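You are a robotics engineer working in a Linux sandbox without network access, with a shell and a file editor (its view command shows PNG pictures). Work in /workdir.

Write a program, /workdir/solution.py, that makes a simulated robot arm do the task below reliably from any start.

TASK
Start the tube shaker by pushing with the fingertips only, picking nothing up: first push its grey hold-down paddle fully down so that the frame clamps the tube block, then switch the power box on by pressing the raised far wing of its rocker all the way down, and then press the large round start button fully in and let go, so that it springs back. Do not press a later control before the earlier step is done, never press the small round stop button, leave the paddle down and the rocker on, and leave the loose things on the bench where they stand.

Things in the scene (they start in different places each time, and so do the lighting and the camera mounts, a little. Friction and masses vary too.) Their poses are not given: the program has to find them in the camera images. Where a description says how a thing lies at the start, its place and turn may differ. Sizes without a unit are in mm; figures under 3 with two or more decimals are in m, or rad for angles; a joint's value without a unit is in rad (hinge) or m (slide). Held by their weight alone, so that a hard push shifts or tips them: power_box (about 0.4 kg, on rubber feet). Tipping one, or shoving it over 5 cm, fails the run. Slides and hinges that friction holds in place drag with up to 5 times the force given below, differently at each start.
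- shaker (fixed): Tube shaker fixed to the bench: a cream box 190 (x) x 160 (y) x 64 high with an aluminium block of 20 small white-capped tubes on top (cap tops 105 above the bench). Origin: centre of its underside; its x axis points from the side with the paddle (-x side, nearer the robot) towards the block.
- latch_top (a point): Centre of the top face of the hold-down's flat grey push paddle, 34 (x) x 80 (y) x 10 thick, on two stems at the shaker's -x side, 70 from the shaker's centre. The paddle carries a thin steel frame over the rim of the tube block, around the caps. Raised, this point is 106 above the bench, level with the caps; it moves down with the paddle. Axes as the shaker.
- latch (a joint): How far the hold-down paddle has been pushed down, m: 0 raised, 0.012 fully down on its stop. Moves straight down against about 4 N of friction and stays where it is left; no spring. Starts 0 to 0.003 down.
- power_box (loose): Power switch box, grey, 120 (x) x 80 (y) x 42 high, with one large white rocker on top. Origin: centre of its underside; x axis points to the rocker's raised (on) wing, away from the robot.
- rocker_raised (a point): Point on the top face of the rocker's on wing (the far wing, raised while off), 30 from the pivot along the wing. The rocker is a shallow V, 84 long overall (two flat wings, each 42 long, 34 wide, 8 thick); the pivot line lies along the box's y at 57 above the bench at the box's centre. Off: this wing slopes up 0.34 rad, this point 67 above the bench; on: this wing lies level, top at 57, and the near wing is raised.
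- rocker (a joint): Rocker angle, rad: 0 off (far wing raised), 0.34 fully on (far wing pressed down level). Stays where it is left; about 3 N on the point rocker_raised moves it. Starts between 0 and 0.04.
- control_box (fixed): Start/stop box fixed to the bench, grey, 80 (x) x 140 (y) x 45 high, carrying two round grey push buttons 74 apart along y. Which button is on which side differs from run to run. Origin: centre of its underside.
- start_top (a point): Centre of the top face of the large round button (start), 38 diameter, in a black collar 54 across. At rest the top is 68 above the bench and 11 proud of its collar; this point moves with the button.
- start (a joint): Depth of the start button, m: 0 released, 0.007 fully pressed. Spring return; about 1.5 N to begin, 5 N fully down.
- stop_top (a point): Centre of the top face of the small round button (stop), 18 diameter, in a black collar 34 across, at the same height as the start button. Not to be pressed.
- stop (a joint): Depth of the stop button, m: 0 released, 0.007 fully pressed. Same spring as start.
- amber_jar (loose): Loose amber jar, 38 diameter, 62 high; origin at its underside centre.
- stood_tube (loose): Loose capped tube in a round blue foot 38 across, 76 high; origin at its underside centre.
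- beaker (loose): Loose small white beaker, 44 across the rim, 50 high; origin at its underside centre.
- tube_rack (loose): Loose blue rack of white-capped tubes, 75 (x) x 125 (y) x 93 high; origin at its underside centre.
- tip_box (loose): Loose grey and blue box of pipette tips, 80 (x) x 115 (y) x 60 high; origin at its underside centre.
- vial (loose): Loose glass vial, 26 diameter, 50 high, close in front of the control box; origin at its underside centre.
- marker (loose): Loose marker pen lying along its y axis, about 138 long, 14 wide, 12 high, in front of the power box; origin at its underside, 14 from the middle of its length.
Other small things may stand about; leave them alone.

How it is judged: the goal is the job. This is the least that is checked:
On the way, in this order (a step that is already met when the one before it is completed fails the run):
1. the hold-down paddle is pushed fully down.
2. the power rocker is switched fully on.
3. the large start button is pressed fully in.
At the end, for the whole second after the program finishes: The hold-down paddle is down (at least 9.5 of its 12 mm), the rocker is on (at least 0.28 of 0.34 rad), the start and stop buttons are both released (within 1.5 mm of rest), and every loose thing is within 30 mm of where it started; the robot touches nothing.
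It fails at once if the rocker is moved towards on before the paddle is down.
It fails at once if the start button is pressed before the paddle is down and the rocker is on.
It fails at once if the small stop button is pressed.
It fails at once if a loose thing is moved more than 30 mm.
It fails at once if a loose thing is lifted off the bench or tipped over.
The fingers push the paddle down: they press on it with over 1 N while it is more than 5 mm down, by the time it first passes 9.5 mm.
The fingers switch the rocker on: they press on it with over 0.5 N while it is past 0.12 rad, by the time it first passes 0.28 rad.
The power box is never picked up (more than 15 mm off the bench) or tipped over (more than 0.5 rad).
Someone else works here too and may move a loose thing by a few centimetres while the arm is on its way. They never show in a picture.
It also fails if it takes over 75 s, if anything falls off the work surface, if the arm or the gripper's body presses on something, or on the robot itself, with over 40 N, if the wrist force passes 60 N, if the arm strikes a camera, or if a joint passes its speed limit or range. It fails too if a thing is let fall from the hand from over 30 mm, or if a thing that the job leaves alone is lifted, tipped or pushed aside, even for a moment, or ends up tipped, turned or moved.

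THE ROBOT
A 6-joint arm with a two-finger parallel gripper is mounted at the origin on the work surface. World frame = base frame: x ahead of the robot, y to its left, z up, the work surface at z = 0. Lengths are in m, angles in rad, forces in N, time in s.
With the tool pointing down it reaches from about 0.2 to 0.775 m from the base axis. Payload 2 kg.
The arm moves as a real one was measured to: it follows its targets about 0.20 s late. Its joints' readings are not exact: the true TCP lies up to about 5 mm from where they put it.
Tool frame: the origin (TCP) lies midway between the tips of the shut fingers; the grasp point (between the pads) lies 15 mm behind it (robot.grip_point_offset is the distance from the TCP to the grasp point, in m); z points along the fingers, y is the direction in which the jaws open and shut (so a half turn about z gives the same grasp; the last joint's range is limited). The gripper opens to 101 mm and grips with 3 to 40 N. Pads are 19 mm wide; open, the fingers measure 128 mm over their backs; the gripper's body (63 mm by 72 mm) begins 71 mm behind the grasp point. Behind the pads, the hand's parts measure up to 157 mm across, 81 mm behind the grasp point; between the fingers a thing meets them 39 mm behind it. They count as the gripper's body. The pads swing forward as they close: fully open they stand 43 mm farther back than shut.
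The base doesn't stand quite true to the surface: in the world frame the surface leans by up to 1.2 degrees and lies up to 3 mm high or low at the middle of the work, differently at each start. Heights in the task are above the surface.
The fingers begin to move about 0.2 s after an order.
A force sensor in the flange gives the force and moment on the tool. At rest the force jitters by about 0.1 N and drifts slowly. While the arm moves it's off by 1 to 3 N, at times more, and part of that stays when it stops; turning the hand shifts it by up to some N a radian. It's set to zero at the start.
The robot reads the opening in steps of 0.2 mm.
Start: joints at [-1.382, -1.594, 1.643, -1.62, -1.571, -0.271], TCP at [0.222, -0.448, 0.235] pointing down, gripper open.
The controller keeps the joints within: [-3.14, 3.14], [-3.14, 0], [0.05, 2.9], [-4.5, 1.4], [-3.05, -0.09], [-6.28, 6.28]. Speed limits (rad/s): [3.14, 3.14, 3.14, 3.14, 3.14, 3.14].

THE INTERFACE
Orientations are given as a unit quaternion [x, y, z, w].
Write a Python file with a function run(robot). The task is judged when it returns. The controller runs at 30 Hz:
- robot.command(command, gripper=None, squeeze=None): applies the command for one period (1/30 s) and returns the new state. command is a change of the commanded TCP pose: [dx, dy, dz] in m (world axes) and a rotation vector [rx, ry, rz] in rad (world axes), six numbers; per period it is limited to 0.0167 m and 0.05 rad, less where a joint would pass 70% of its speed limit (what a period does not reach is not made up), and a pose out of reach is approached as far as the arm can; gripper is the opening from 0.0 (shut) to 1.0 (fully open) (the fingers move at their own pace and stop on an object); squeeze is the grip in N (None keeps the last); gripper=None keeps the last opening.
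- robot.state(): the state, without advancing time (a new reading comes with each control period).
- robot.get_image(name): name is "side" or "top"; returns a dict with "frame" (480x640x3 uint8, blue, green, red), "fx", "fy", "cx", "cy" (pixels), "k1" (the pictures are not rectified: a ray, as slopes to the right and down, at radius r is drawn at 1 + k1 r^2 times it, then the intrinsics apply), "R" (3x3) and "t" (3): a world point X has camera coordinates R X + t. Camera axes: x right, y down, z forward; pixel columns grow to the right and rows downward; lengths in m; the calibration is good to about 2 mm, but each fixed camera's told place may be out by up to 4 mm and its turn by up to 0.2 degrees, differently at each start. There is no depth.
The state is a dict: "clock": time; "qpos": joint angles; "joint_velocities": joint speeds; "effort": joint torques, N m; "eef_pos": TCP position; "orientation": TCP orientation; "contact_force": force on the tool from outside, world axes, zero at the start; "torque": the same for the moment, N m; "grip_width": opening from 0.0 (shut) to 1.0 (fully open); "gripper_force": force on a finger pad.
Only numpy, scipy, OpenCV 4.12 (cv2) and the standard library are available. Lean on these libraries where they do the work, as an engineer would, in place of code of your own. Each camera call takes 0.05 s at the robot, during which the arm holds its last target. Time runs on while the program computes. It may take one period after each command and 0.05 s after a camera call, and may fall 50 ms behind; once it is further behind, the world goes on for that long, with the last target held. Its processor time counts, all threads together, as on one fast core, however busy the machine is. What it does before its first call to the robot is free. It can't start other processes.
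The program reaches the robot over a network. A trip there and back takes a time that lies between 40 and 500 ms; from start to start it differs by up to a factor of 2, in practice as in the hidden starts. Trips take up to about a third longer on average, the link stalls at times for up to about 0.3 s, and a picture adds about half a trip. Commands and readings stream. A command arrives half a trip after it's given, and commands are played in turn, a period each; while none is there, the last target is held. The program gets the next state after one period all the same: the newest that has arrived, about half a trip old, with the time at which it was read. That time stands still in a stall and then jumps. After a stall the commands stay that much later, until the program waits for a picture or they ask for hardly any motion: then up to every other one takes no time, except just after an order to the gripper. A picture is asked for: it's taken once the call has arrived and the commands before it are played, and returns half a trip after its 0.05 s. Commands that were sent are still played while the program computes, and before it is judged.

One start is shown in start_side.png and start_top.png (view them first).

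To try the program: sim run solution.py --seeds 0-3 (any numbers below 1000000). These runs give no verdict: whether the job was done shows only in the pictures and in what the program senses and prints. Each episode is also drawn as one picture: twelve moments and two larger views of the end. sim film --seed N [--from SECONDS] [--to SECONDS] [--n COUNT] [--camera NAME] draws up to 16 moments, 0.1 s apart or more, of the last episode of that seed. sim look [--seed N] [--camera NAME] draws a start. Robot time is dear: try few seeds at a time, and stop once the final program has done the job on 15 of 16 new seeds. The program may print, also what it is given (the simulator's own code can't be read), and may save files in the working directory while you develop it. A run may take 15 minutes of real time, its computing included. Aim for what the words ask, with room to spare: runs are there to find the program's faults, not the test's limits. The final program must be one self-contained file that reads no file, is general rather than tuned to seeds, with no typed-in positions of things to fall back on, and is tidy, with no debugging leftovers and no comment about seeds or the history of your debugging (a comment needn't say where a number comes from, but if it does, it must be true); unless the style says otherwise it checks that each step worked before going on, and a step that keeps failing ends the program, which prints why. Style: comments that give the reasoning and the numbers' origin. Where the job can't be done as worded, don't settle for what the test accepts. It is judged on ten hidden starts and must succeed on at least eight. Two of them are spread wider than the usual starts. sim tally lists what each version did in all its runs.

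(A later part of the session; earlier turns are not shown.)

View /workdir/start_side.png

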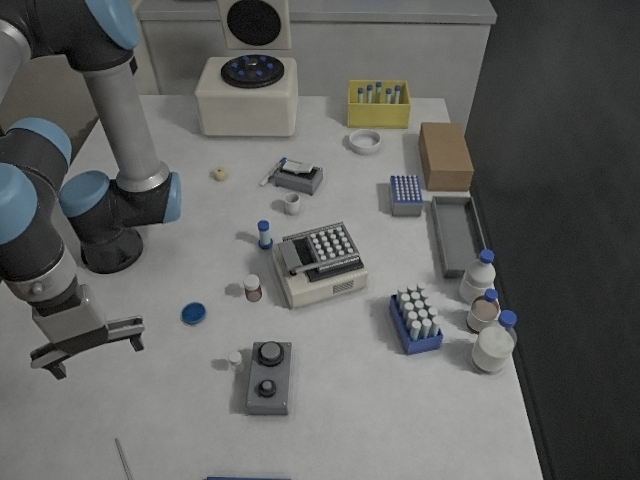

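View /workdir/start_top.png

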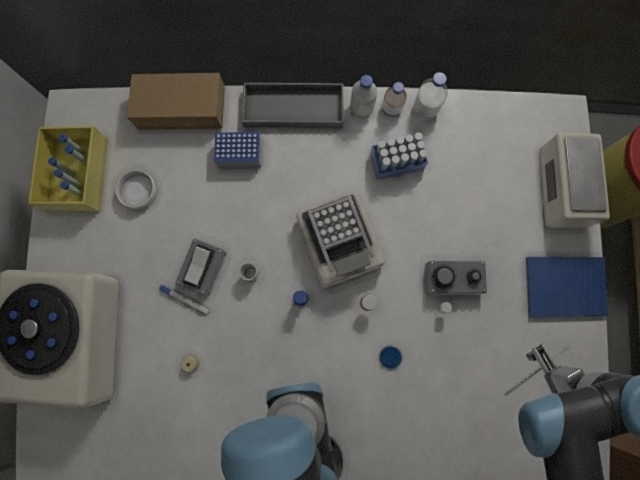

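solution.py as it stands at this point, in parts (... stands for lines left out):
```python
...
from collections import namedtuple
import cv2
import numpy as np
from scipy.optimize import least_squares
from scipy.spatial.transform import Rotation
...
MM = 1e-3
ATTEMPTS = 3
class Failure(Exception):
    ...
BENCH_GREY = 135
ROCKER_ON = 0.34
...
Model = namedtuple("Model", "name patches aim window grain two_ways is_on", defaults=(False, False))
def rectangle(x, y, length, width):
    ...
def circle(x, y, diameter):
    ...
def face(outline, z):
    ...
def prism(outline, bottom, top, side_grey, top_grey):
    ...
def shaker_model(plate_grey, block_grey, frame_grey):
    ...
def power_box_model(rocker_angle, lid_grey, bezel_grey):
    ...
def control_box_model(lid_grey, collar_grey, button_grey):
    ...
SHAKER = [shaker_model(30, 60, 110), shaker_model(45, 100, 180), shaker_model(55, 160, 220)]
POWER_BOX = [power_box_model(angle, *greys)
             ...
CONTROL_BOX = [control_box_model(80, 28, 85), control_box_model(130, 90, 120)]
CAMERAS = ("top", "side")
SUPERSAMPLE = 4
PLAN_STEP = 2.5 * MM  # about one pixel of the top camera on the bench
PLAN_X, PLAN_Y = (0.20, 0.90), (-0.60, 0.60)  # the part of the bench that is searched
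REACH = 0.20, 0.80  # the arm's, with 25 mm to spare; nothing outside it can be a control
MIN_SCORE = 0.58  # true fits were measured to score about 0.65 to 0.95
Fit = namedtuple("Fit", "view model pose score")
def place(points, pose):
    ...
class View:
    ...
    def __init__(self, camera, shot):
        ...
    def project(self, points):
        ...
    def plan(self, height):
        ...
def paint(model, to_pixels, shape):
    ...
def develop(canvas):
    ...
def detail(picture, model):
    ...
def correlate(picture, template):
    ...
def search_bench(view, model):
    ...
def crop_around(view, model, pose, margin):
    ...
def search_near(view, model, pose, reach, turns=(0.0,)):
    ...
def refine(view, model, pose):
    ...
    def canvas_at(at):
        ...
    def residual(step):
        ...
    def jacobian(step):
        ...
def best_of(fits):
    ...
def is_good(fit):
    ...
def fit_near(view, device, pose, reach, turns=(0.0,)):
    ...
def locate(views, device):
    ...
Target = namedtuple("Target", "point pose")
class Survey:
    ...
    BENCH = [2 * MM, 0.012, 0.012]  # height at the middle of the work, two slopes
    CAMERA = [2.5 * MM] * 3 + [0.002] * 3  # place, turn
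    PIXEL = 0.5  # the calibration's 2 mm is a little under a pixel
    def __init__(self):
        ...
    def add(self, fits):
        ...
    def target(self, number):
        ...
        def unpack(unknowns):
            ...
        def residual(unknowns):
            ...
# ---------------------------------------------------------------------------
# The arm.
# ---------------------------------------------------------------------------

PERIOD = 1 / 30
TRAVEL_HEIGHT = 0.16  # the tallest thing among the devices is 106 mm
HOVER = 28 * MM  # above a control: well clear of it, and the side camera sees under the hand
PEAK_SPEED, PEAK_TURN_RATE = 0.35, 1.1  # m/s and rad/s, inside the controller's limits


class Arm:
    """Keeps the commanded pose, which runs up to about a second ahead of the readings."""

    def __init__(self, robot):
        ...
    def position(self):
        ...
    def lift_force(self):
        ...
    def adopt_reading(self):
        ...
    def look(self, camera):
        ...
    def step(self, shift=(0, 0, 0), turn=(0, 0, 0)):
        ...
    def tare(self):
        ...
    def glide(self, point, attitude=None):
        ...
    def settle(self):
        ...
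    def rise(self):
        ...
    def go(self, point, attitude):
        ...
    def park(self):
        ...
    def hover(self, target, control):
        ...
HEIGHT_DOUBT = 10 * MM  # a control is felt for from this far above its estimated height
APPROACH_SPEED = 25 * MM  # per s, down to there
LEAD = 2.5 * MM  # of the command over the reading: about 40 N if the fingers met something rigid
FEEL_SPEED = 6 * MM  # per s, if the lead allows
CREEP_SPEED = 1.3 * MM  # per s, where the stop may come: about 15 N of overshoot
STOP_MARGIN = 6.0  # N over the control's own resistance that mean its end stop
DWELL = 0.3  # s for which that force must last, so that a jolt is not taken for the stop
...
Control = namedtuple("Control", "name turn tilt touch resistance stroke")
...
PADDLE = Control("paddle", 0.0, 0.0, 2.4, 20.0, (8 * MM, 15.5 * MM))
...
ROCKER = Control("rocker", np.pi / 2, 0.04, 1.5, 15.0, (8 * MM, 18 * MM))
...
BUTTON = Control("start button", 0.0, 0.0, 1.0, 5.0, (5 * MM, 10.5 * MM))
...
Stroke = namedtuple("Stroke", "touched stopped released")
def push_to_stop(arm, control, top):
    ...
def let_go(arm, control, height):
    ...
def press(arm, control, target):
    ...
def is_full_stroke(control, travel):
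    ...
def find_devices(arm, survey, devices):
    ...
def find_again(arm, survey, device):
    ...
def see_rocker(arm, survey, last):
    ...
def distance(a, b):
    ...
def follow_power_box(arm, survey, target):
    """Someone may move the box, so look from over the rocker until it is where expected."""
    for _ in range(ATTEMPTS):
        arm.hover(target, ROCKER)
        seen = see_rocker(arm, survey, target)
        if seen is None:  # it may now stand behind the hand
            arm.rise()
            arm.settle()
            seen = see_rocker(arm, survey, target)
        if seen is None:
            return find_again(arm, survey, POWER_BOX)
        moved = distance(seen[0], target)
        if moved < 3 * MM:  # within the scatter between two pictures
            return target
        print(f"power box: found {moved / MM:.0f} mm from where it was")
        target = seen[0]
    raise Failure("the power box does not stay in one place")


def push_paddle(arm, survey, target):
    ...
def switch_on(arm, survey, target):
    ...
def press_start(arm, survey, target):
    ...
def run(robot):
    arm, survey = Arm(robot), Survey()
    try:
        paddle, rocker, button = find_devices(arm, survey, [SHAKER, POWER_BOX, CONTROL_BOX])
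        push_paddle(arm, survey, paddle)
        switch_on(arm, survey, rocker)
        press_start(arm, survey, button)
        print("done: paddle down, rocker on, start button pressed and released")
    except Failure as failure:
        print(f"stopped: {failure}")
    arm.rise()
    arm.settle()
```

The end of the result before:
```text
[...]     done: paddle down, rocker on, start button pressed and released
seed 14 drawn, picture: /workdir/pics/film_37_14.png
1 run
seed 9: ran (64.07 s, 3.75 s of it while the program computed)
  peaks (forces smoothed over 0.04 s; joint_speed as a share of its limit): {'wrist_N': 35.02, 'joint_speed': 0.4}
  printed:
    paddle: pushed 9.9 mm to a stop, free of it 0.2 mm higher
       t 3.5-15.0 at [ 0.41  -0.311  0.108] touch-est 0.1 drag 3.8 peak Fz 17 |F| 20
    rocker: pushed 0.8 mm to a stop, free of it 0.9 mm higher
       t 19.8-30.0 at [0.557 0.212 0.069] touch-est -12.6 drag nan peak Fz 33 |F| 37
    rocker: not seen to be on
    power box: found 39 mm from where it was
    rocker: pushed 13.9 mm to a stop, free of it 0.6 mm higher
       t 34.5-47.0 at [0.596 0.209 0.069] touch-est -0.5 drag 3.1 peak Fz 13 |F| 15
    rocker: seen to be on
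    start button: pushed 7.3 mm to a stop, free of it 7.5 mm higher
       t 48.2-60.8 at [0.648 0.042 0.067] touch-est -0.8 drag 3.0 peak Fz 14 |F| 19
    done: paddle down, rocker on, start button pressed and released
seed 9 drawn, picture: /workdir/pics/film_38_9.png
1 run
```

```bash
cd /workdir; cat > v6.py <<'E'
from solution import *
import pickle,glob
np.set_printoptions(precision=3,suppress=True,linewidth=200)
rows=[]
for f in sorted(glob.glob('data/r_*.pkl'))[-4:]:
    log,pics,ev=pickle.load(open(f,'rb'))
    e=[e for e in ev if e[0]=='rocker'][-1];r=[]
    for n,i,p in pics:
        if n!='side':continue
        v=View(n,p);ft=fit_near(v,POWER_BOX,e[4],.08,np.arange(-4,5)*.12)
        print(round(log[i-1][1]['clock'],1),log[i-1][1]['eef_pos'],round(ft.score,2),ft.model.is_on,ft.pose)
        u,w=v.project(e[3]).astype(int);im=cv2.getRectSubPix(p['frame'],(140,140),(float(u),float(w)))
        r.append(cv2.resize(im,None,fx=2,fy=2,interpolation=cv2.INTER_CUBIC))
    print()
    rows.append(np.hstack((r+[r[0]*0]*7)[:7]))
cv2.imwrite('m.png',np.vstack(rows))
E
python3 v6.py
```

View /workdir/m.png

```text
0.0 [ 0.222 -0.448  0.235] 0.87 False [0.445 0.278 0.349]
19.2 [0.471 0.23  0.103] 0.68 False [0.445 0.278 0.344]
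21.9 [0.471 0.277 0.102] 0.87 False [0.445 0.278 0.353]
34.7 [0.471 0.277 0.1  ] 0.86 True [0.445 0.277 0.381]
48.6 [ 0.711 -0.095  0.159] 0.84 True [0.446 0.278 0.384]

0.0 [ 0.222 -0.448  0.235] 0.86 False [ 0.461 -0.399 -0.362]
20.3 [ 0.482 -0.453  0.099] 0.17 True [ 0.374 -0.328 -0.778]
21.9 [ 0.482 -0.453  0.159] 0.13 True [ 0.368 -0.319 -0.938]
24.4 [ 0.223 -0.448  0.235] 0.88 False [ 0.46  -0.399 -0.356]
41.4 [ 0.482 -0.408  0.097] 0.78 True [ 0.458 -0.398 -0.36 ]
56.5 [0.56  0.181 0.159] 0.91 True [ 0.458 -0.398 -0.364]

0.0 [ 0.222 -0.448  0.235] 0.9 False [ 0.406 -0.412  0.141]
22.0 [ 0.39  -0.431  0.099] 0.67 False [ 0.404 -0.411  0.121]
24.6 [ 0.428 -0.405  0.099] 0.85 False [ 0.405 -0.411  0.146]
35.6 [ 0.428 -0.405  0.097] 0.85 True [ 0.404 -0.412  0.161]
48.2 [ 0.624 -0.103  0.159] 0.93 True [ 0.405 -0.412  0.148]

0.0 [ 0.222 -0.448  0.235] 0.82 False [ 0.568  0.209 -0.088]
19.1 [0.597 0.209 0.098] 0.85 False [ 0.567  0.209 -0.079]
30.5 [0.557 0.212 0.096] 0.84 False [ 0.567  0.209 -0.063]
30.5 [0.557 0.212 0.096] 0.84 False [ 0.567  0.209 -0.06 ]
33.8 [0.596 0.209 0.098] 0.85 False [ 0.567  0.209 -0.074]
47.5 [0.596 0.209 0.097] 0.84 True [ 0.567  0.209 -0.062]
61.9 [0.648 0.042 0.159] 0.81 True [ 0.567  0.209 -0.069]
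```

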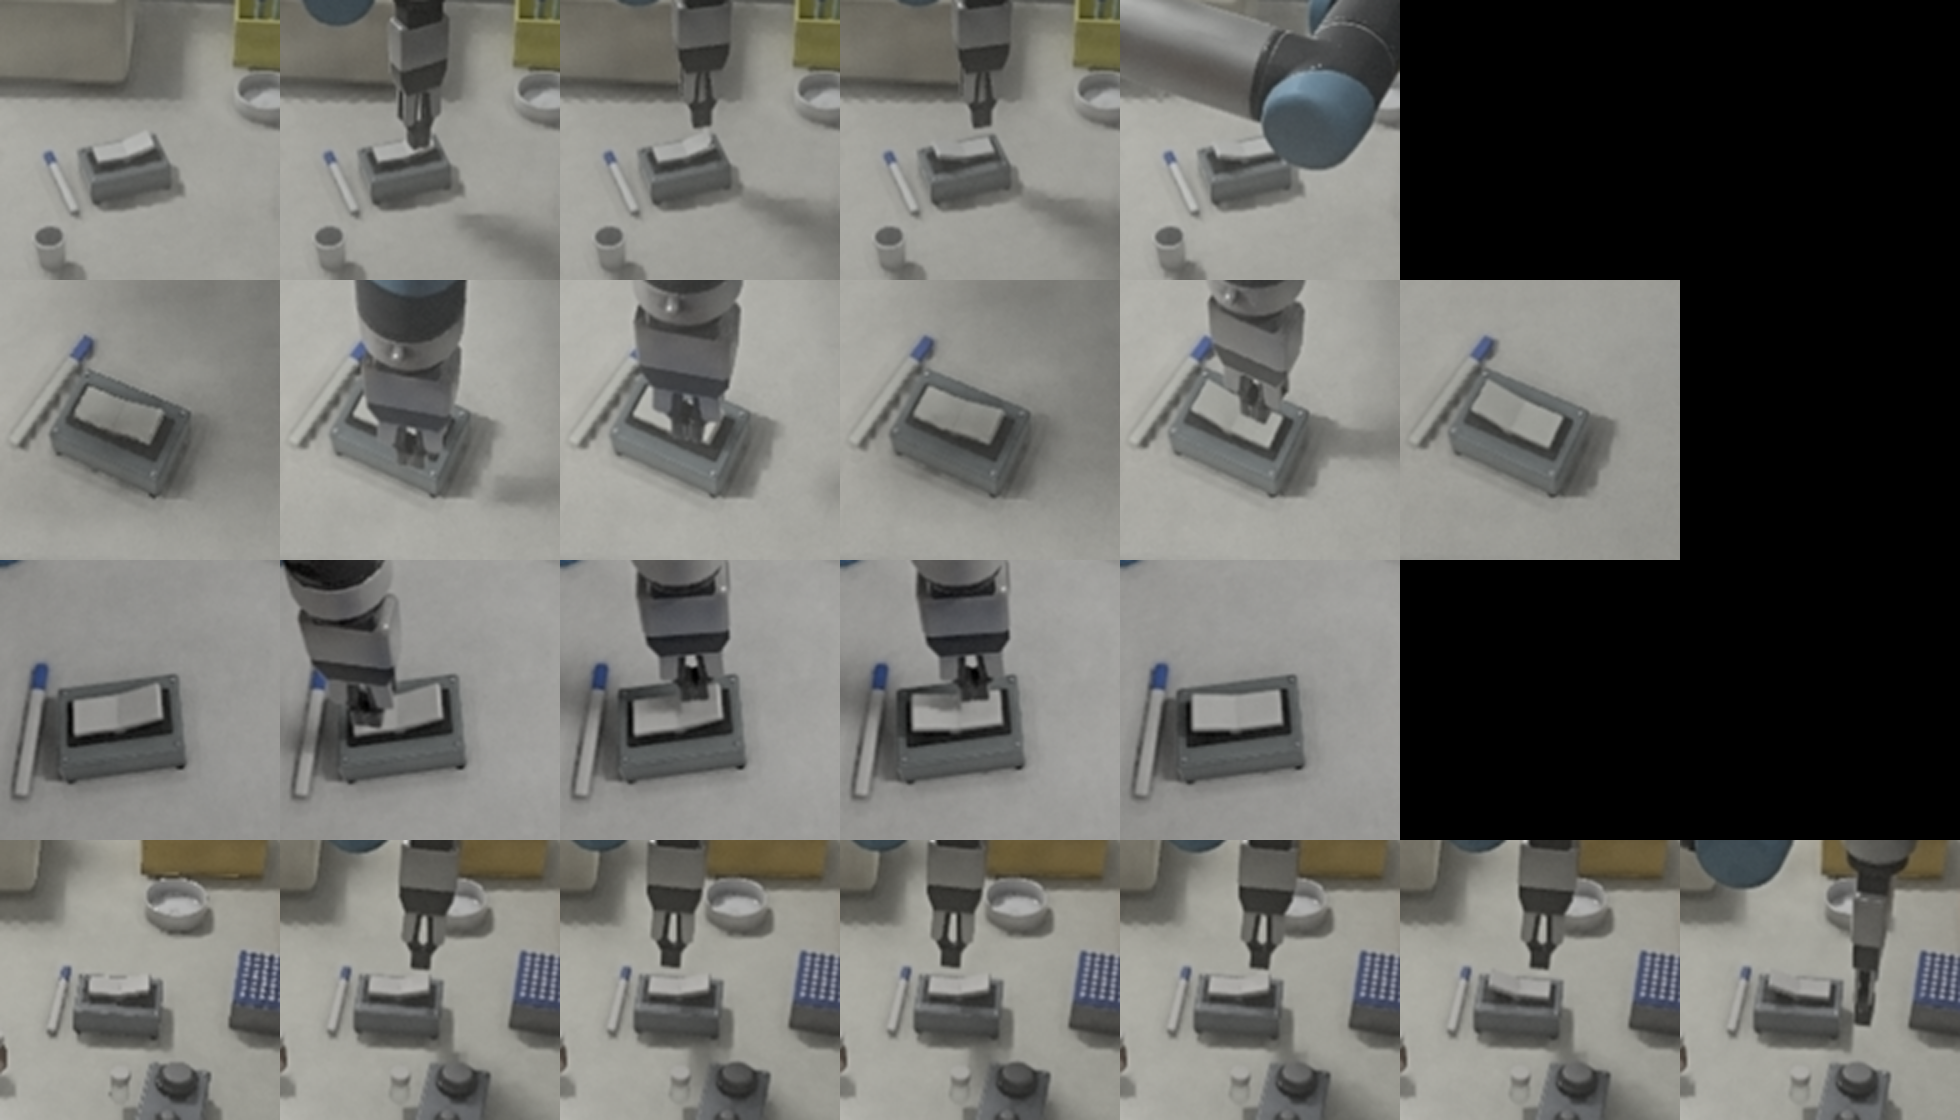

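```bash
cd /workdir; python3 - <<'E'
s=open('solution.py').read()
def rep(a,b,n=1):
    global s
    assert s.count(a)==n,(a,s.count(a))
    s=s.replace(a,b)
rep('''            arm.rise()
            arm.settle()
            seen = see''','''            arm.go(np.r_[target.point[:2], LOOKOUT_HEIGHT], arm.attitude)
            seen = see''')
rep('''PEAK_SPEED, PEAK''','''LOOKOUT_HEIGHT = 0.26  # the side camera, looking down at up to 68 degrees, sees 75 mm past the hand
PEAK_SPEED, PEAK''')
open('solution.py','w').write(s)
E
cat solution.py; awk 'length>100' solution.py; (cat solution.py tail.py; echo "OFFSET=[0.0,-0.045,0.25]"; cat inj1.py) > devA.py; sim run devA.py --seeds 11
```

```text
"""Start the tube shaker: paddle down, rocker on, start button in and released.

The three devices are found by fitting drawn models to the two cameras' pictures.
Each control is then pushed straight down with the shut fingertips until the force
shows its end stop, and the stroke is checked before the next control is touched.
"""
from collections import namedtuple

import cv2
import numpy as np
from scipy.optimize import least_squares
from scipy.spatial.transform import Rotation

cv2.setNumThreads(1)  # the time of all threads is counted, so more gain nothing

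MM = 1e-3
ATTEMPTS = 3


class Failure(Exception):
    """A step that cannot be done or cannot be confirmed."""


# ---------------------------------------------------------------------------
# Models. A model is a list of (grey level, corners of a convex patch), painted
# in order; patches of one grey level are taken to be lit alike. Sizes (mm) are
# the task's, less a little for rounded edges. The sizes it does not give (caps,
# frame, black plate, bezel) and the grey levels were estimated from pictures.
# ---------------------------------------------------------------------------

BENCH_GREY = 135
ROCKER_ON = 0.34

# aim:       where the fingertips go, in the device's own frame (m)
# window:    x and y range (mm) of the plan that is searched for on the bench
# grain:     size (pixels) of its telling features; broader shading is ignored
# two_ways:  whether it may stand either way round
# is_on:     whether it shows the rocker switched on
Model = namedtuple("Model", "name patches aim window grain two_ways is_on", defaults=(False, False))


def rectangle(x, y, length, width):
    return np.array([[-1, -1], [1, -1], [1, 1], [-1, 1]]) * [length / 2, width / 2] + [x, y]


def circle(x, y, diameter):
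    angle = np.linspace(0, 2 * np.pi, 20, endpoint=False)
    return np.c_[np.cos(angle), np.sin(angle)] * diameter / 2 + [x, y]


def face(outline, z):
    return np.c_[outline, np.full(len(outline), z)] * MM


def prism(outline, bottom, top, side_grey, top_grey):
    lid = face(outline, top)
    return [(side_grey, np.vstack([face(outline, bottom), lid])), (top_grey, lid)]


def shaker_model(plate_grey, block_grey, frame_grey):
    patches = prism(rectangle(0, 0, 188, 158), 3, 63, 105, 120)  # body
    patches += prism(rectangle(21, 0, 130, 128), 64, 71, 30, plate_grey)  # black plate
    patches += prism(rectangle(30, 0, 90, 90), 71, 92, 70, block_grey)  # tube block
    for bar in ((-14.5, 0, 7, 98), (74.5, 0, 7, 98), (3, -49, 150, 7), (3, 49, 150, 7)):
        patches += prism(rectangle(*bar), 98, 104, 110, frame_grey)  # frame
    patches += [(150, face(circle(30 + 21.3 * (i - 1.5), 18 * (j - 2), 13), 105))
                for i in range(4) for j in range(5)]  # caps
    patches += prism(rectangle(-70, 0, 34, 80), 95, 105, 65, 80)  # paddle, 1 mm down
    return Model("shaker", patches, np.array([-70, 0, 105]) * MM, (-90, 78, -54, 54), 4)


def power_box_model(rocker_angle, lid_grey, bezel_grey):
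    patches = prism(rectangle(0, 0, 118, 78), 4, 42, 70, lid_grey)  # box
    patches += prism(rectangle(0, 0, 98, 46), 42, 44, 25, bezel_grey)  # bezel
    wings = []
    for sign, slope in ((-1, rocker_angle), (1, ROCKER_ON - rocker_angle)):
        turn = Rotation.from_euler("y", -sign * slope)
        wings.append([(grey, turn.apply(corners) + [0, 0, 57 * MM]) for grey, corners
                      in prism(rectangle(sign * 21, 0, 42, 34), -8, 0, 115, 150 + sign)])
    patches += [wing[0] for wing in wings] + [wing[1] for wing in wings]
    # The shut fingertips are about 23 mm across. Centred 25 mm from the pivot they keep
    # 13 mm clear of the rising near wing, and their far edge meets the slope 70 mm up.
    return Model("power box", patches, np.array([25, 0, 70]) * MM, (-56, 56, -34, 34), 8,
                 is_on=rocker_angle > 0)


def control_box_model(lid_grey, collar_grey, button_grey):
    """The start button is on the model's +y side; a half turn gives the other layout."""
    patches = prism(rectangle(0, 0, 80, 140), 0, 45, 65, lid_grey)
    for y, collar, button in ((37, 54, 38), (-37, 34, 18)):
        patches += prism(circle(0, y, collar), 45, 57, 25, collar_grey)
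        patches += prism(circle(0, y, button), 57, 68, 45, button_grey)
    return Model("control box", patches, np.array([0, 37, 68]) * MM, (-36, 36, -66, 66), 12,
                 two_ways=True)


# A device is the list of the ways it may look: level faces that mirror a lamp turn much
# brighter, the shaker's metal even brighter than its white caps.
SHAKER = [shaker_model(30, 60, 110), shaker_model(45, 100, 180), shaker_model(55, 160, 220)]
POWER_BOX = [power_box_model(angle, *greys)
             for angle in (0.0, ROCKER_ON) for greys in ((80, 25), (110, 65))]
CONTROL_BOX = [control_box_model(80, 28, 85), control_box_model(130, 90, 120)]


# ---------------------------------------------------------------------------
# Finding a model in one picture. A pose is (x, y, yaw) on the plane z = 0.
# ---------------------------------------------------------------------------

CAMERAS = ("top", "side")
SUPERSAMPLE = 4
PLAN_STEP = 2.5 * MM  # about one pixel of the top camera on the bench
PLAN_X, PLAN_Y = (0.20, 0.90), (-0.60, 0.60)  # the part of the bench that is searched
REACH = 0.20, 0.80  # the arm's, with 25 mm to spare; nothing outside it can be a control
MIN_SCORE = 0.58  # true fits were measured to score about 0.65 to 0.95
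Fit = namedtuple("Fit", "view model pose score")


def place(points, pose):
    """Model coordinates to world coordinates."""
    c, s = np.cos(pose[2]), np.sin(pose[2])
    return np.asarray(points) @ [[c, s, 0], [-s, c, 0], [0, 0, 1]] + [pose[0], pose[1], 0]


class View:
    """One picture with its calibration."""

    def __init__(self, camera, shot):
        self.camera = camera
        self.grey = cv2.cvtColor(shot["frame"], cv2.COLOR_BGR2GRAY).astype(np.float32)
        self.R, self.t, self.k1 = np.array(shot["R"]), np.array(shot["t"]), shot["k1"]
        self.focal = np.array([shot["fx"], shot["fy"]])
        self.centre = np.array([shot["cx"], shot["cy"]])
        self.eye = -self.R.T @ self.t

    def project(self, points):
        seen = points @ self.R.T + self.t
        slopes = seen[..., :2] / seen[..., 2:]
        radius2 = np.sum(slopes ** 2, axis=-1, keepdims=True)
        return slopes * (1 + self.k1 * radius2) * self.focal + self.centre

    def plan(self, height):
        """The picture as a map of a level plane: rows along x, columns along y."""
        x, y = np.meshgrid(np.arange(*PLAN_X, PLAN_STEP), np.arange(*PLAN_Y, PLAN_STEP),
                           indexing="ij")
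        pixels = self.project(np.stack([x, y, np.full_like(x, height)], axis=-1))
        return cv2.remap(self.grey, pixels.astype(np.float32), None, cv2.INTER_LINEAR,
                         borderValue=BENCH_GREY)


def paint(model, to_pixels, shape):
    """Supersampled picture of the model's grey levels, 0 where there is no model."""
    canvas = np.zeros((shape[0] * SUPERSAMPLE, shape[1] * SUPERSAMPLE), np.uint8)
    corners = [points for _, points in model.patches]
    pixels = (to_pixels(np.vstack(corners)) + 0.5) * SUPERSAMPLE - 0.5
    pixels = np.round(pixels * 16).astype(np.int32)  # 4 fractional bits
    parts = np.split(pixels, np.cumsum([len(points) for points in corners])[:-1])
    for (grey, _), part in zip(model.patches, parts):
        cv2.fillConvexPoly(canvas, cv2.convexHull(part), grey, shift=4)
    return canvas


def develop(canvas):
    """Bring a supersampled picture down to the camera's size and softness."""
    small = cv2.resize(canvas.astype(np.float32), None, fx=1 / SUPERSAMPLE,
                       fy=1 / SUPERSAMPLE, interpolation=cv2.INTER_AREA)
    return cv2.GaussianBlur(small, (3, 3), 0.6)


def detail(picture, model):
    """Drop the broad shading, which depends on the lamps, and keep edges and small shapes."""
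    return picture - cv2.GaussianBlur(picture, (0, 0), model.grain)


def correlate(picture, template):
    """Normalised correlation, zero where the picture is too flat for it to mean anything."""
    score = cv2.matchTemplate(picture, template, cv2.TM_CCOEFF_NORMED)
    box = dict(ksize=template.shape[::-1], anchor=(0, 0))
    variance = cv2.blur(picture ** 2, **box) - cv2.blur(picture, **box) ** 2
    return score * (variance[:score.shape[0], :score.shape[1]] > 5.0 ** 2)  # noise is about 2


def search_bench(view, model):
    """Distinct rough poses anywhere on the bench, best first."""
    x0, x1, y0, y1 = np.array(model.window) * MM
    shape = round((x1 - x0) / PLAN_STEP), round((y1 - y0) / PLAN_STEP)
    canvas = paint(model, lambda p: (p[:, 1::-1] - [y0, x0]) / PLAN_STEP, shape)
    template = detail(develop(canvas), model)
    origin = -np.array([y0, x0]) / PLAN_STEP  # the model's, in the template
    layouts = [(template, origin, 0.0)]
    if model.two_ways:
        layouts.append((cv2.flip(template, -1), np.array(shape[::-1]) - 1 - origin, np.pi))
    plan = detail(view.plan(model.aim[2]), model)
    found = []
    # The devices' x axes point away from the robot, so half a circle holds every yaw.
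    for yaw in np.radians(np.arange(-85, 90, 5)):
        c, s = np.cos(yaw), np.sin(yaw)
        turn = np.array([[c, s], [-s, c]])  # (column, row) of the turned plan to the plan's
        size = np.abs(turn.T) @ plan.shape[::-1]
        shift = np.array(plan.shape[::-1]) / 2 - turn @ size / 2
        turned = cv2.warpAffine(plan, np.c_[turn, shift], tuple(size.astype(int)),
                                flags=cv2.INTER_LINEAR | cv2.WARP_INVERSE_MAP)
        for pattern, offset, half_turn in layouts:
            _, score, _, corner = cv2.minMaxLoc(correlate(turned, pattern))
            y, x = (turn @ (corner + offset) + shift) * PLAN_STEP + [PLAN_Y[0], PLAN_X[0]]
            found.append((score, x, y, yaw + half_turn))
    distinct = []
    for pose in np.array(sorted(found, reverse=True))[:, 1:]:
        if all(np.any(np.abs(pose - other) > [15 * MM, 15 * MM, 0.3]) for other in distinct):
            distinct.append(pose)
    return distinct


def crop_around(view, model, pose, margin):
    """The part of the picture that holds the model, and its top left corner."""
    pixels = view.project(place(np.vstack([points for _, points in model.patches]), pose))
    limit = np.array(view.grey.shape[::-1])
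    low = np.clip(pixels.min(axis=0) - margin, 0, limit - 1).astype(int)
    high = np.clip(pixels.max(axis=0) + margin + 1, 1, limit).astype(int)
    return view.grey[low[1]:high[1], low[0]:high[0]], low


def search_near(view, model, pose, reach, turns=(0.0,)):
    """The best rough pose within about `reach` of a guess, trying the given turns."""
    anchor = view.project(place(model.aim, pose))
    per_metre = np.array([view.project(place(model.aim, pose + step)) - anchor
                          for step in ([MM, 0, 0], [0, MM, 0])]).T / MM
    found = []
    for turn in turns:
        turned = pose + [0, 0, turn]
        patch, low = crop_around(view, model, turned, 2)
        area, area_low = crop_around(view, model, turned, 2 + reach * np.abs(per_metre).max())
        canvas = paint(model, lambda p: view.project(place(p, turned)) - low, patch.shape)
        template = develop(np.where(canvas > 0, canvas, BENCH_GREY))
        scores = cv2.matchTemplate(area, template, cv2.TM_CCOEFF_NORMED,
                                   mask=np.float32(develop(canvas > 0) > 0.5))
        _, score, _, corner = cv2.minMaxLoc(np.nan_to_num(scores, posinf=0, neginf=0))
        shift = np.linalg.solve(per_metre, area_low + corner - low)
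        found.append((score, *(turned + [*shift, 0])))
    return np.array(max(found)[1:])


def refine(view, model, pose):
    """Fit the pose to a fraction of a pixel. The score is the model's correlation.

    Each surface's brightness is measured in the picture before the pose is solved for,
    which takes the lighting out of the fit; the Cauchy loss discounts shadows, glints
    and things in front.
    """
    picture, low = crop_around(view, model, pose, 6)
    unit = np.array([MM, MM, 0.02])  # each moves the outline by about half a pixel

    def canvas_at(at):
        return paint(model, lambda p: view.project(place(p, at)) - low, picture.shape)

    def residual(step):
        return (develop(cv2.LUT(canvas_at(pose + step * unit), greys)) - picture)[mask]

    def jacobian(step):
        return np.transpose([residual(step + d) - residual(step - d) for d in np.eye(3) / 2])

    if min(picture.shape) < 20:  # all but out of the picture
        return Fit(view, model, pose, 0.0)
    for _ in range(3):
        canvas = canvas_at(pose)
        mask = develop(canvas > 0) > 0.05
        labels = canvas[SUPERSAMPLE // 2::SUPERSAMPLE, SUPERSAMPLE // 2::SUPERSAMPLE]
        greys = np.arange(256, dtype=np.float32)
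        for label in np.unique(labels):
            greys[label] = np.median(picture[labels == label])
        pose = pose + unit * least_squares(residual, np.zeros(3), jacobian, loss="cauchy",
                                           f_scale=15, max_nfev=6, xtol=0.02).x
    canvas = canvas_at(pose)
    inside = develop(canvas > 0) > 0.95
    drawn = develop(np.where(canvas > 0, canvas, BENCH_GREY))
    score = np.corrcoef(detail(drawn, model)[inside], detail(picture, model)[inside])[0, 1]
    return Fit(view, model, pose, np.nan_to_num(score))


def best_of(fits):
    return max(fits, key=lambda fit: fit.score)


def is_good(fit):
    radius = np.linalg.norm(place(fit.model.aim, fit.pose)[:2])
    return fit.score >= MIN_SCORE and REACH[0] < radius < REACH[1]


def fit_near(view, device, pose, reach, turns=(0.0,)):
    return best_of(refine(view, model, search_near(view, model, pose, reach, turns))
                   for model in device)


def locate(views, device):
    """The good fits of a device, at most one per view.

    Glare may spoil either picture, so unless both agree on what the first search finds,
    the next picture is searched too and the better supported answer is kept.
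    """
    answers = [[]]
    for view in views:
        fits = [refine(view, model, pose)
                for model in device for pose in search_bench(view, model)[:3]]
        if fits := list(filter(is_good, fits)):
            fit = best_of(fits)
            others = [fit_near(other, device, fit.pose, 30 * MM)
                      for other in views if other is not view]
            answers.append([fit, *filter(is_good, others)])
            if len(answers[-1]) == len(views):
                break
    return max(answers, key=lambda fits: sum(fit.score for fit in fits))


# ---------------------------------------------------------------------------
# From fits to places in the world.
# ---------------------------------------------------------------------------

Target = namedtuple("Target", "point pose")


class Survey:
    """Solves all sightings together with the bench's lean and the cameras' errors.
< truncated lines 322-363 >
...ares(residual, np.zeros(len(spread) + 2 * len(rough)), max_nfev=8)
        return Target(unpack(solution.x)[2][number], self.sightings[number][0].pose)


# ---------------------------------------------------------------------------
# The arm.
# ---------------------------------------------------------------------------

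PERIOD = 1 / 30
TRAVEL_HEIGHT = 0.16  # the tallest thing among the devices is 106 mm
HOVER = 28 * MM  # above a control: well clear of it, and the side camera sees under the hand
LOOKOUT_HEIGHT = 0.26  # the side camera, looking down at up to 68 degrees, sees 75 mm past the hand
PEAK_SPEED, PEAK_TURN_RATE = 0.35, 1.1  # m/s and rad/s, inside the controller's limits


class Arm:
    """Keeps the commanded pose, which runs up to about a second ahead of the readings."""

    def __init__(self, robot):
        self.robot = robot
        # Shut and squeezed, the two fingers make one stiff pusher.
        self.state = robot.command(np.zeros(6), gripper=0.0, squeeze=40.0)
        self.force_zero = 0.0
        self.adopt_reading()
        self.home = self.goal.copy(), self.attitude

    @property
    def position(self):
        return np.array(self.state["eef_pos"])

    @property
    def lift_force(self):
        return self.state["contact_force"][2] - self.force_zero

    def adopt_reading(self):
        self.goal = self.position
        self.attitude = Rotation.from_quat(self.state["orientation"])

    def look(self, camera):
        return View(camera, self.robot.get_image(camera))

    def step(self, shift=(0, 0, 0), turn=(0, 0, 0)):
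        """Command one period; returns the time that the new reading adds (0 in a stall)."""
        before = self.state["clock"]
        self.state = self.robot.command(np.r_[shift, turn])
        self.goal = self.goal + shift
        return self.state["clock"] - before

    def tare(self):
        """Zero the force at rest, as every move and turn leaves the sensor a little off."""
        readings = []
        for _ in range(8):
            self.step()
            readings.append(self.lift_force)
        self.force_zero += np.median(readings)

    def glide(self, point, attitude=None):
        """Send a straight move with a half-cosine profile, without waiting for its end."""
        attitude = self.attitude if attitude is None else attitude
        shift, turn = point - self.goal, (attitude * self.attitude.inv()).as_rotvec()
        duration = np.pi / 2 * max(np.linalg.norm(shift) / PEAK_SPEED,
                                   np.linalg.norm(turn) / PEAK_TURN_RATE, 0.3)
        phase = np.linspace(0, np.pi, int(duration / PERIOD) + 2)
        for share in np.diff(-np.cos(phase) / 2):
            self.step(share * shift, share * turn)
        self.attitude = attitude

    def settle(self):
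        """Wait for the readings to reach the command; False if they stay short of it."""
        for _ in range(int(2.5 / PERIOD)):
            if np.linalg.norm(self.position - self.goal) < 1 * MM:
                return True
            self.step()
        self.adopt_reading()  # the controller dropped part of the move
        return False

    def rise(self):
        if self.goal[2] < TRAVEL_HEIGHT - MM:
            self.glide(np.r_[self.goal[:2], TRAVEL_HEIGHT])

    def go(self, point, attitude):
        """Move to a pose; anything but a small sideways move is made over the top."""
        for _ in range(ATTEMPTS):
            if np.linalg.norm((point - self.goal)[:2]) > 15 * MM:
                self.rise()
                self.glide(np.r_[point[:2], max(point[2], TRAVEL_HEIGHT)], attitude)
            if np.linalg.norm(point - self.goal) > 1 * MM:
                self.glide(point, attitude)
            if self.settle():
                return
        raise Failure(f"the arm cannot reach {np.round(point, 3)}")

    def park(self):
        """Back to the start, where the arm hides nothing from either camera."""
        self.go(*self.home)

    def hover(self, target, control):
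        """Stand over a control, turned the nearer of the two equivalent ways."""
        device = Rotation.from_euler("z", target.pose[2]) * Rotation.from_euler("y", control.tilt)
        options = [device * Rotation.from_euler("ZX", [control.turn + half, np.pi])
                   for half in (0, np.pi)]
        attitude = min(options, key=lambda option: (option * self.attitude.inv()).magnitude())
        self.go(target.point + [0, 0, HOVER], attitude)


# ---------------------------------------------------------------------------
# Pressing. Against a stop the arm was measured at 13 to 19 N/mm, and a command
# shows in the readings about 0.7 s later, so the force must be limited by how
# far the command may run ahead, not by reacting to it.
# ---------------------------------------------------------------------------

HEIGHT_DOUBT = 10 * MM  # a control is felt for from this far above its estimated height
APPROACH_SPEED = 25 * MM  # per s, down to there
LEAD = 2.5 * MM  # of the command over the reading: about 40 N if the fingers met something rigid
FEEL_SPEED = 6 * MM  # per s, if the lead allows
CREEP_SPEED = 1.3 * MM  # per s, where the stop may come: about 15 N of overshoot
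STOP_MARGIN = 6.0  # N over the control's own resistance that mean its end stop
DWELL = 0.3  # s for which that force must last, so that a jolt is not taken for the stop

# turn, tilt:  of the hand about the device's z and y; at turn 0 the jaws lie along its y
# touch:       force that means contact, about 0.6 of the least that moves the control
# resistance:  the most force that moving it can take
# stroke:      least and most travel that is plausible from first touch to the stop; the most
#              allows 1 mm of give, and LEAD for a touch that falls in a stall of the readings
Control = namedtuple("Control", "name turn tilt touch resistance stroke")
# 12 mm less the 0 to 3 that it starts down; up to 5 x 4 N.
PADDLE = Control("paddle", 0.0, 0.0, 2.4, 20.0, (8 * MM, 15.5 * MM))
# The wing drops 0.34 of the 28 to 42 mm at which the fingers' far edge meets it, less what
# it starts down; up to 5 x 3 N. The tilt exceeds the bench's lean, so that this edge, with
# its longer lever, bears all the way. Jaws along the rocker hide less of it from the side.
ROCKER = Control("rocker", np.pi / 2, 0.04, 1.5, 15.0, (8 * MM, 18 * MM))
# 7 mm, of which the start may be missed, as the spring begins with only 1.5 N.
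BUTTON = Control("start button", 0.0, 0.0, 1.0, 5.0, (5 * MM, 10.5 * MM))

# Heights of the first touch, of the stop, and of the first reading free of it on the way up.
Stroke = namedtuple("Stroke", "touched stopped released")


def push_to_stop(arm, control, top):
    """Descend onto a control; returns the heights of touch and stop, or None if it found none."""
    shortest, longest = control.stroke
    touched, resistance, drag = arm.position[2], control.resistance, []
    stopped, held, elapsed = None, 0.0, PERIOD
    while held < DWELL:
        z, force = arm.position[2], arm.lift_force
        if force < control.touch or z > top + HEIGHT_DOUBT:
            # In free air the zero follows the sensor's drift, too slowly to hide a touch.
            arm.force_zero += np.clip(force, -1, 1) * 1.5 * min(elapsed, PERIOD)
        if force < control.touch:
            touched, resistance, drag = z, control.resistance, []
        if touched < top - 1.5 * HEIGHT_DOUBT or touched - z > longest:
            return None
        # Half way through the shortest stroke the resistance is known, and the stop can be
        # recognised at a lower force than the worst case would ask for.
        if shortest / 4 < touched - z < shortest / 2:
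            drag.append(force)
        elif touched - z >= shortest / 2 and drag:
            resistance = np.median(drag)

        if force > resistance + STOP_MARGIN:
            stopped = z if stopped is None else stopped
            held, drop = held + min(elapsed, PERIOD), 0.0
        else:
            stopped, held = None, 0.0
            if force < control.touch and arm.goal[2] > top + HEIGHT_DOUBT:
                drop = APPROACH_SPEED * PERIOD
            else:
                room = arm.goal[2] - max(z - LEAD, touched - shortest)
                creep = CREEP_SPEED * PERIOD if elapsed > 0 else 0.0  # never blind in a stall
                drop = np.clip(room, creep, FEEL_SPEED * PERIOD)
        elapsed = arm.step((0, 0, -drop))
    return touched, stopped


def let_go(arm, control, height):
    """Rise gently until free of the control; returns the height at which that was read."""
    for _ in range(int(2.5 / PERIOD)):
        arm.step((0, 0, np.clip(height - arm.goal[2], 0, APPROACH_SPEED * PERIOD)))
        if arm.lift_force < control.touch:
            break
    return arm.position[2]


def press(arm, control, target):
    """Press a control from above and come back to hover; returns the stroke or None."""
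    arm.hover(target, control)
    arm.tare()
    above = arm.goal.copy()
    heights = push_to_stop(arm, control, target.point[2])
    released = let_go(arm, control, above[2])
    arm.glide(above)
    if heights is None:
        print(f"{control.name}: no end stop was felt")
        return None
    stroke = Stroke(*heights, released)
    print(f"{control.name}: pushed {(stroke.touched - stroke.stopped) / MM:.1f} mm to a stop, "
          f"free of it {(stroke.released - stroke.stopped) / MM:.1f} mm higher")
    return stroke


def is_full_stroke(control, travel):
    return control.stroke[0] <= travel <= control.stroke[1]


# ---------------------------------------------------------------------------
# The task.
# ---------------------------------------------------------------------------

def find_devices(arm, survey, devices):
    """Targets for the given devices, from both cameras; the arm must be parked."""
    names, numbers = [device[0].name for device in devices], {}
    for _ in range(ATTEMPTS):
        views = [arm.look(camera) for camera in CAMERAS]
        for name, device in zip(names, devices):
            if name not in numbers and (fits := locate(views, device)):
                numbers[name] = survey.add(fits)
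        if len(numbers) == len(names):
            return [survey.target(numbers[name]) for name in names]
    missing = [name for name in names if name not in numbers]
    raise Failure(f"cannot find the {' or the '.join(missing)} in the pictures")


def find_again(arm, survey, device):
    arm.park()
    return find_devices(arm, survey, [device])[0]


def see_rocker(arm, survey, last):
    """The rocker's present target and whether it is on, or None if it is not seen well.

    Only the side camera serves here: the wrist hides the box from the top one.
    """
    turns = np.arange(-4, 5) * 0.12  # the box may have been turned as well as moved
    fit = fit_near(arm.look("side"), POWER_BOX, last.pose, 80 * MM, turns)
    if not is_good(fit):
        return None
    return survey.target(survey.add([fit])), fit.model.is_on


def distance(a, b):
    return np.linalg.norm((a.point - b.point)[:2])


def follow_power_box(arm, survey, target):
    """Someone may move the box, so look from over the rocker until it is where expected."""
    for _ in range(ATTEMPTS):
        arm.hover(target, ROCKER)
        seen = see_rocker(arm, survey, target)
        if seen is None:  # it may now stand behind the hand
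            arm.go(np.r_[target.point[:2], LOOKOUT_HEIGHT], arm.attitude)
            seen = see_rocker(arm, survey, target)
        if seen is None:
            return find_again(arm, survey, POWER_BOX)
        moved = distance(seen[0], target)
        if moved < 3 * MM:  # within the scatter between two pictures
            return target
        print(f"power box: found {moved / MM:.0f} mm from where it was")
        target = seen[0]
    raise Failure("the power box does not stay in one place")


def push_paddle(arm, survey, target):
    first_touch = -np.inf  # the paddle stays down, so the strokes of all attempts add up
    for _ in range(ATTEMPTS):
        stroke = press(arm, PADDLE, target)
        if stroke is None:
            target = find_again(arm, survey, SHAKER)
            continue
        first_touch = max(first_touch, stroke.touched)
        if is_full_stroke(PADDLE, first_touch - stroke.stopped):
            return
    raise Failure("the paddle did not go down to its stop")


def switch_on(arm, survey, target):
    for _ in range(ATTEMPTS):
        target = follow_power_box(arm, survey, target)
        if stroke := press(arm, ROCKER, target):
            arm.settle()
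            now, seen_on = see_rocker(arm, survey, target) or (target, False)
            print(f"rocker: {'seen' if seen_on else 'not seen'} to be on")
            # Stroke or picture will do: glare may spoil the picture, and a second attempt
            # has little stroke left. But a stop felt well off the rocker's place is not its own.
            felt_on = is_full_stroke(ROCKER, stroke.touched - stroke.stopped)
            if (seen_on or felt_on) and distance(now, target) < 10 * MM:
                return
    raise Failure("the rocker did not switch on")


def press_start(arm, survey, target):
    for _ in range(ATTEMPTS):
        stroke = press(arm, BUTTON, target)
        if stroke is None:
            target = find_again(arm, survey, CONTROL_BOX)
        # A button that stuck would be left behind at once; one that springs back keeps
        # pushing on the fingertips as they rise.
        elif (is_full_stroke(BUTTON, stroke.touched - stroke.stopped)
              and stroke.released - stroke.stopped > 3 * MM):
            return
    raise Failure("the start button did not go fully in and spring back")


def run(robot):
    arm, survey = Arm(robot), Survey()
    try:
        paddle, rocker, button = find_devices(arm, survey, [SHAKER, POWER_BOX, CONTROL_BOX])
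        push_paddle(arm, survey, paddle)
        switch_on(arm, survey, rocker)
        press_start(arm, survey, button)
        print("done: paddle down, rocker on, start button pressed and released")
    except Failure as failure:
        print(f"stopped: {failure}")
    arm.rise()
    arm.settle()
seed 11: ran (55.06 s, 3.82 s of it while the program computed)
  peaks (forces smoothed over 0.04 s; joint_speed as a share of its limit): {'wrist_N': 19.15, 'joint_speed': 0.41}
  printed:
    paddle: pushed 10.2 mm to a stop, free of it 0.2 mm higher
       t 3.6-16.6 at [ 0.619 -0.094  0.105] touch-est -1.4 drag 6.7 peak Fz 18 |F| 19
    power box: found 45 mm from where it was
    rocker: pushed 12.8 mm to a stop, free of it 0.5 mm higher
       t 25.1-37.4 at [ 0.481 -0.408  0.07 ] touch-est 0.5 drag 9.8 peak Fz 19 |F| 20
    rocker: seen to be on
    start button: pushed 7.3 mm to a stop, free of it 7.6 mm higher
       t 38.5-51.9 at [0.56  0.181 0.068] touch-est -2.5 drag 3.7 peak Fz 15 |F| 17
    done: paddle down, rocker on, start button pressed and released
seed 11 drawn, picture: /workdir/pics/film_39_11.png
1 run
```

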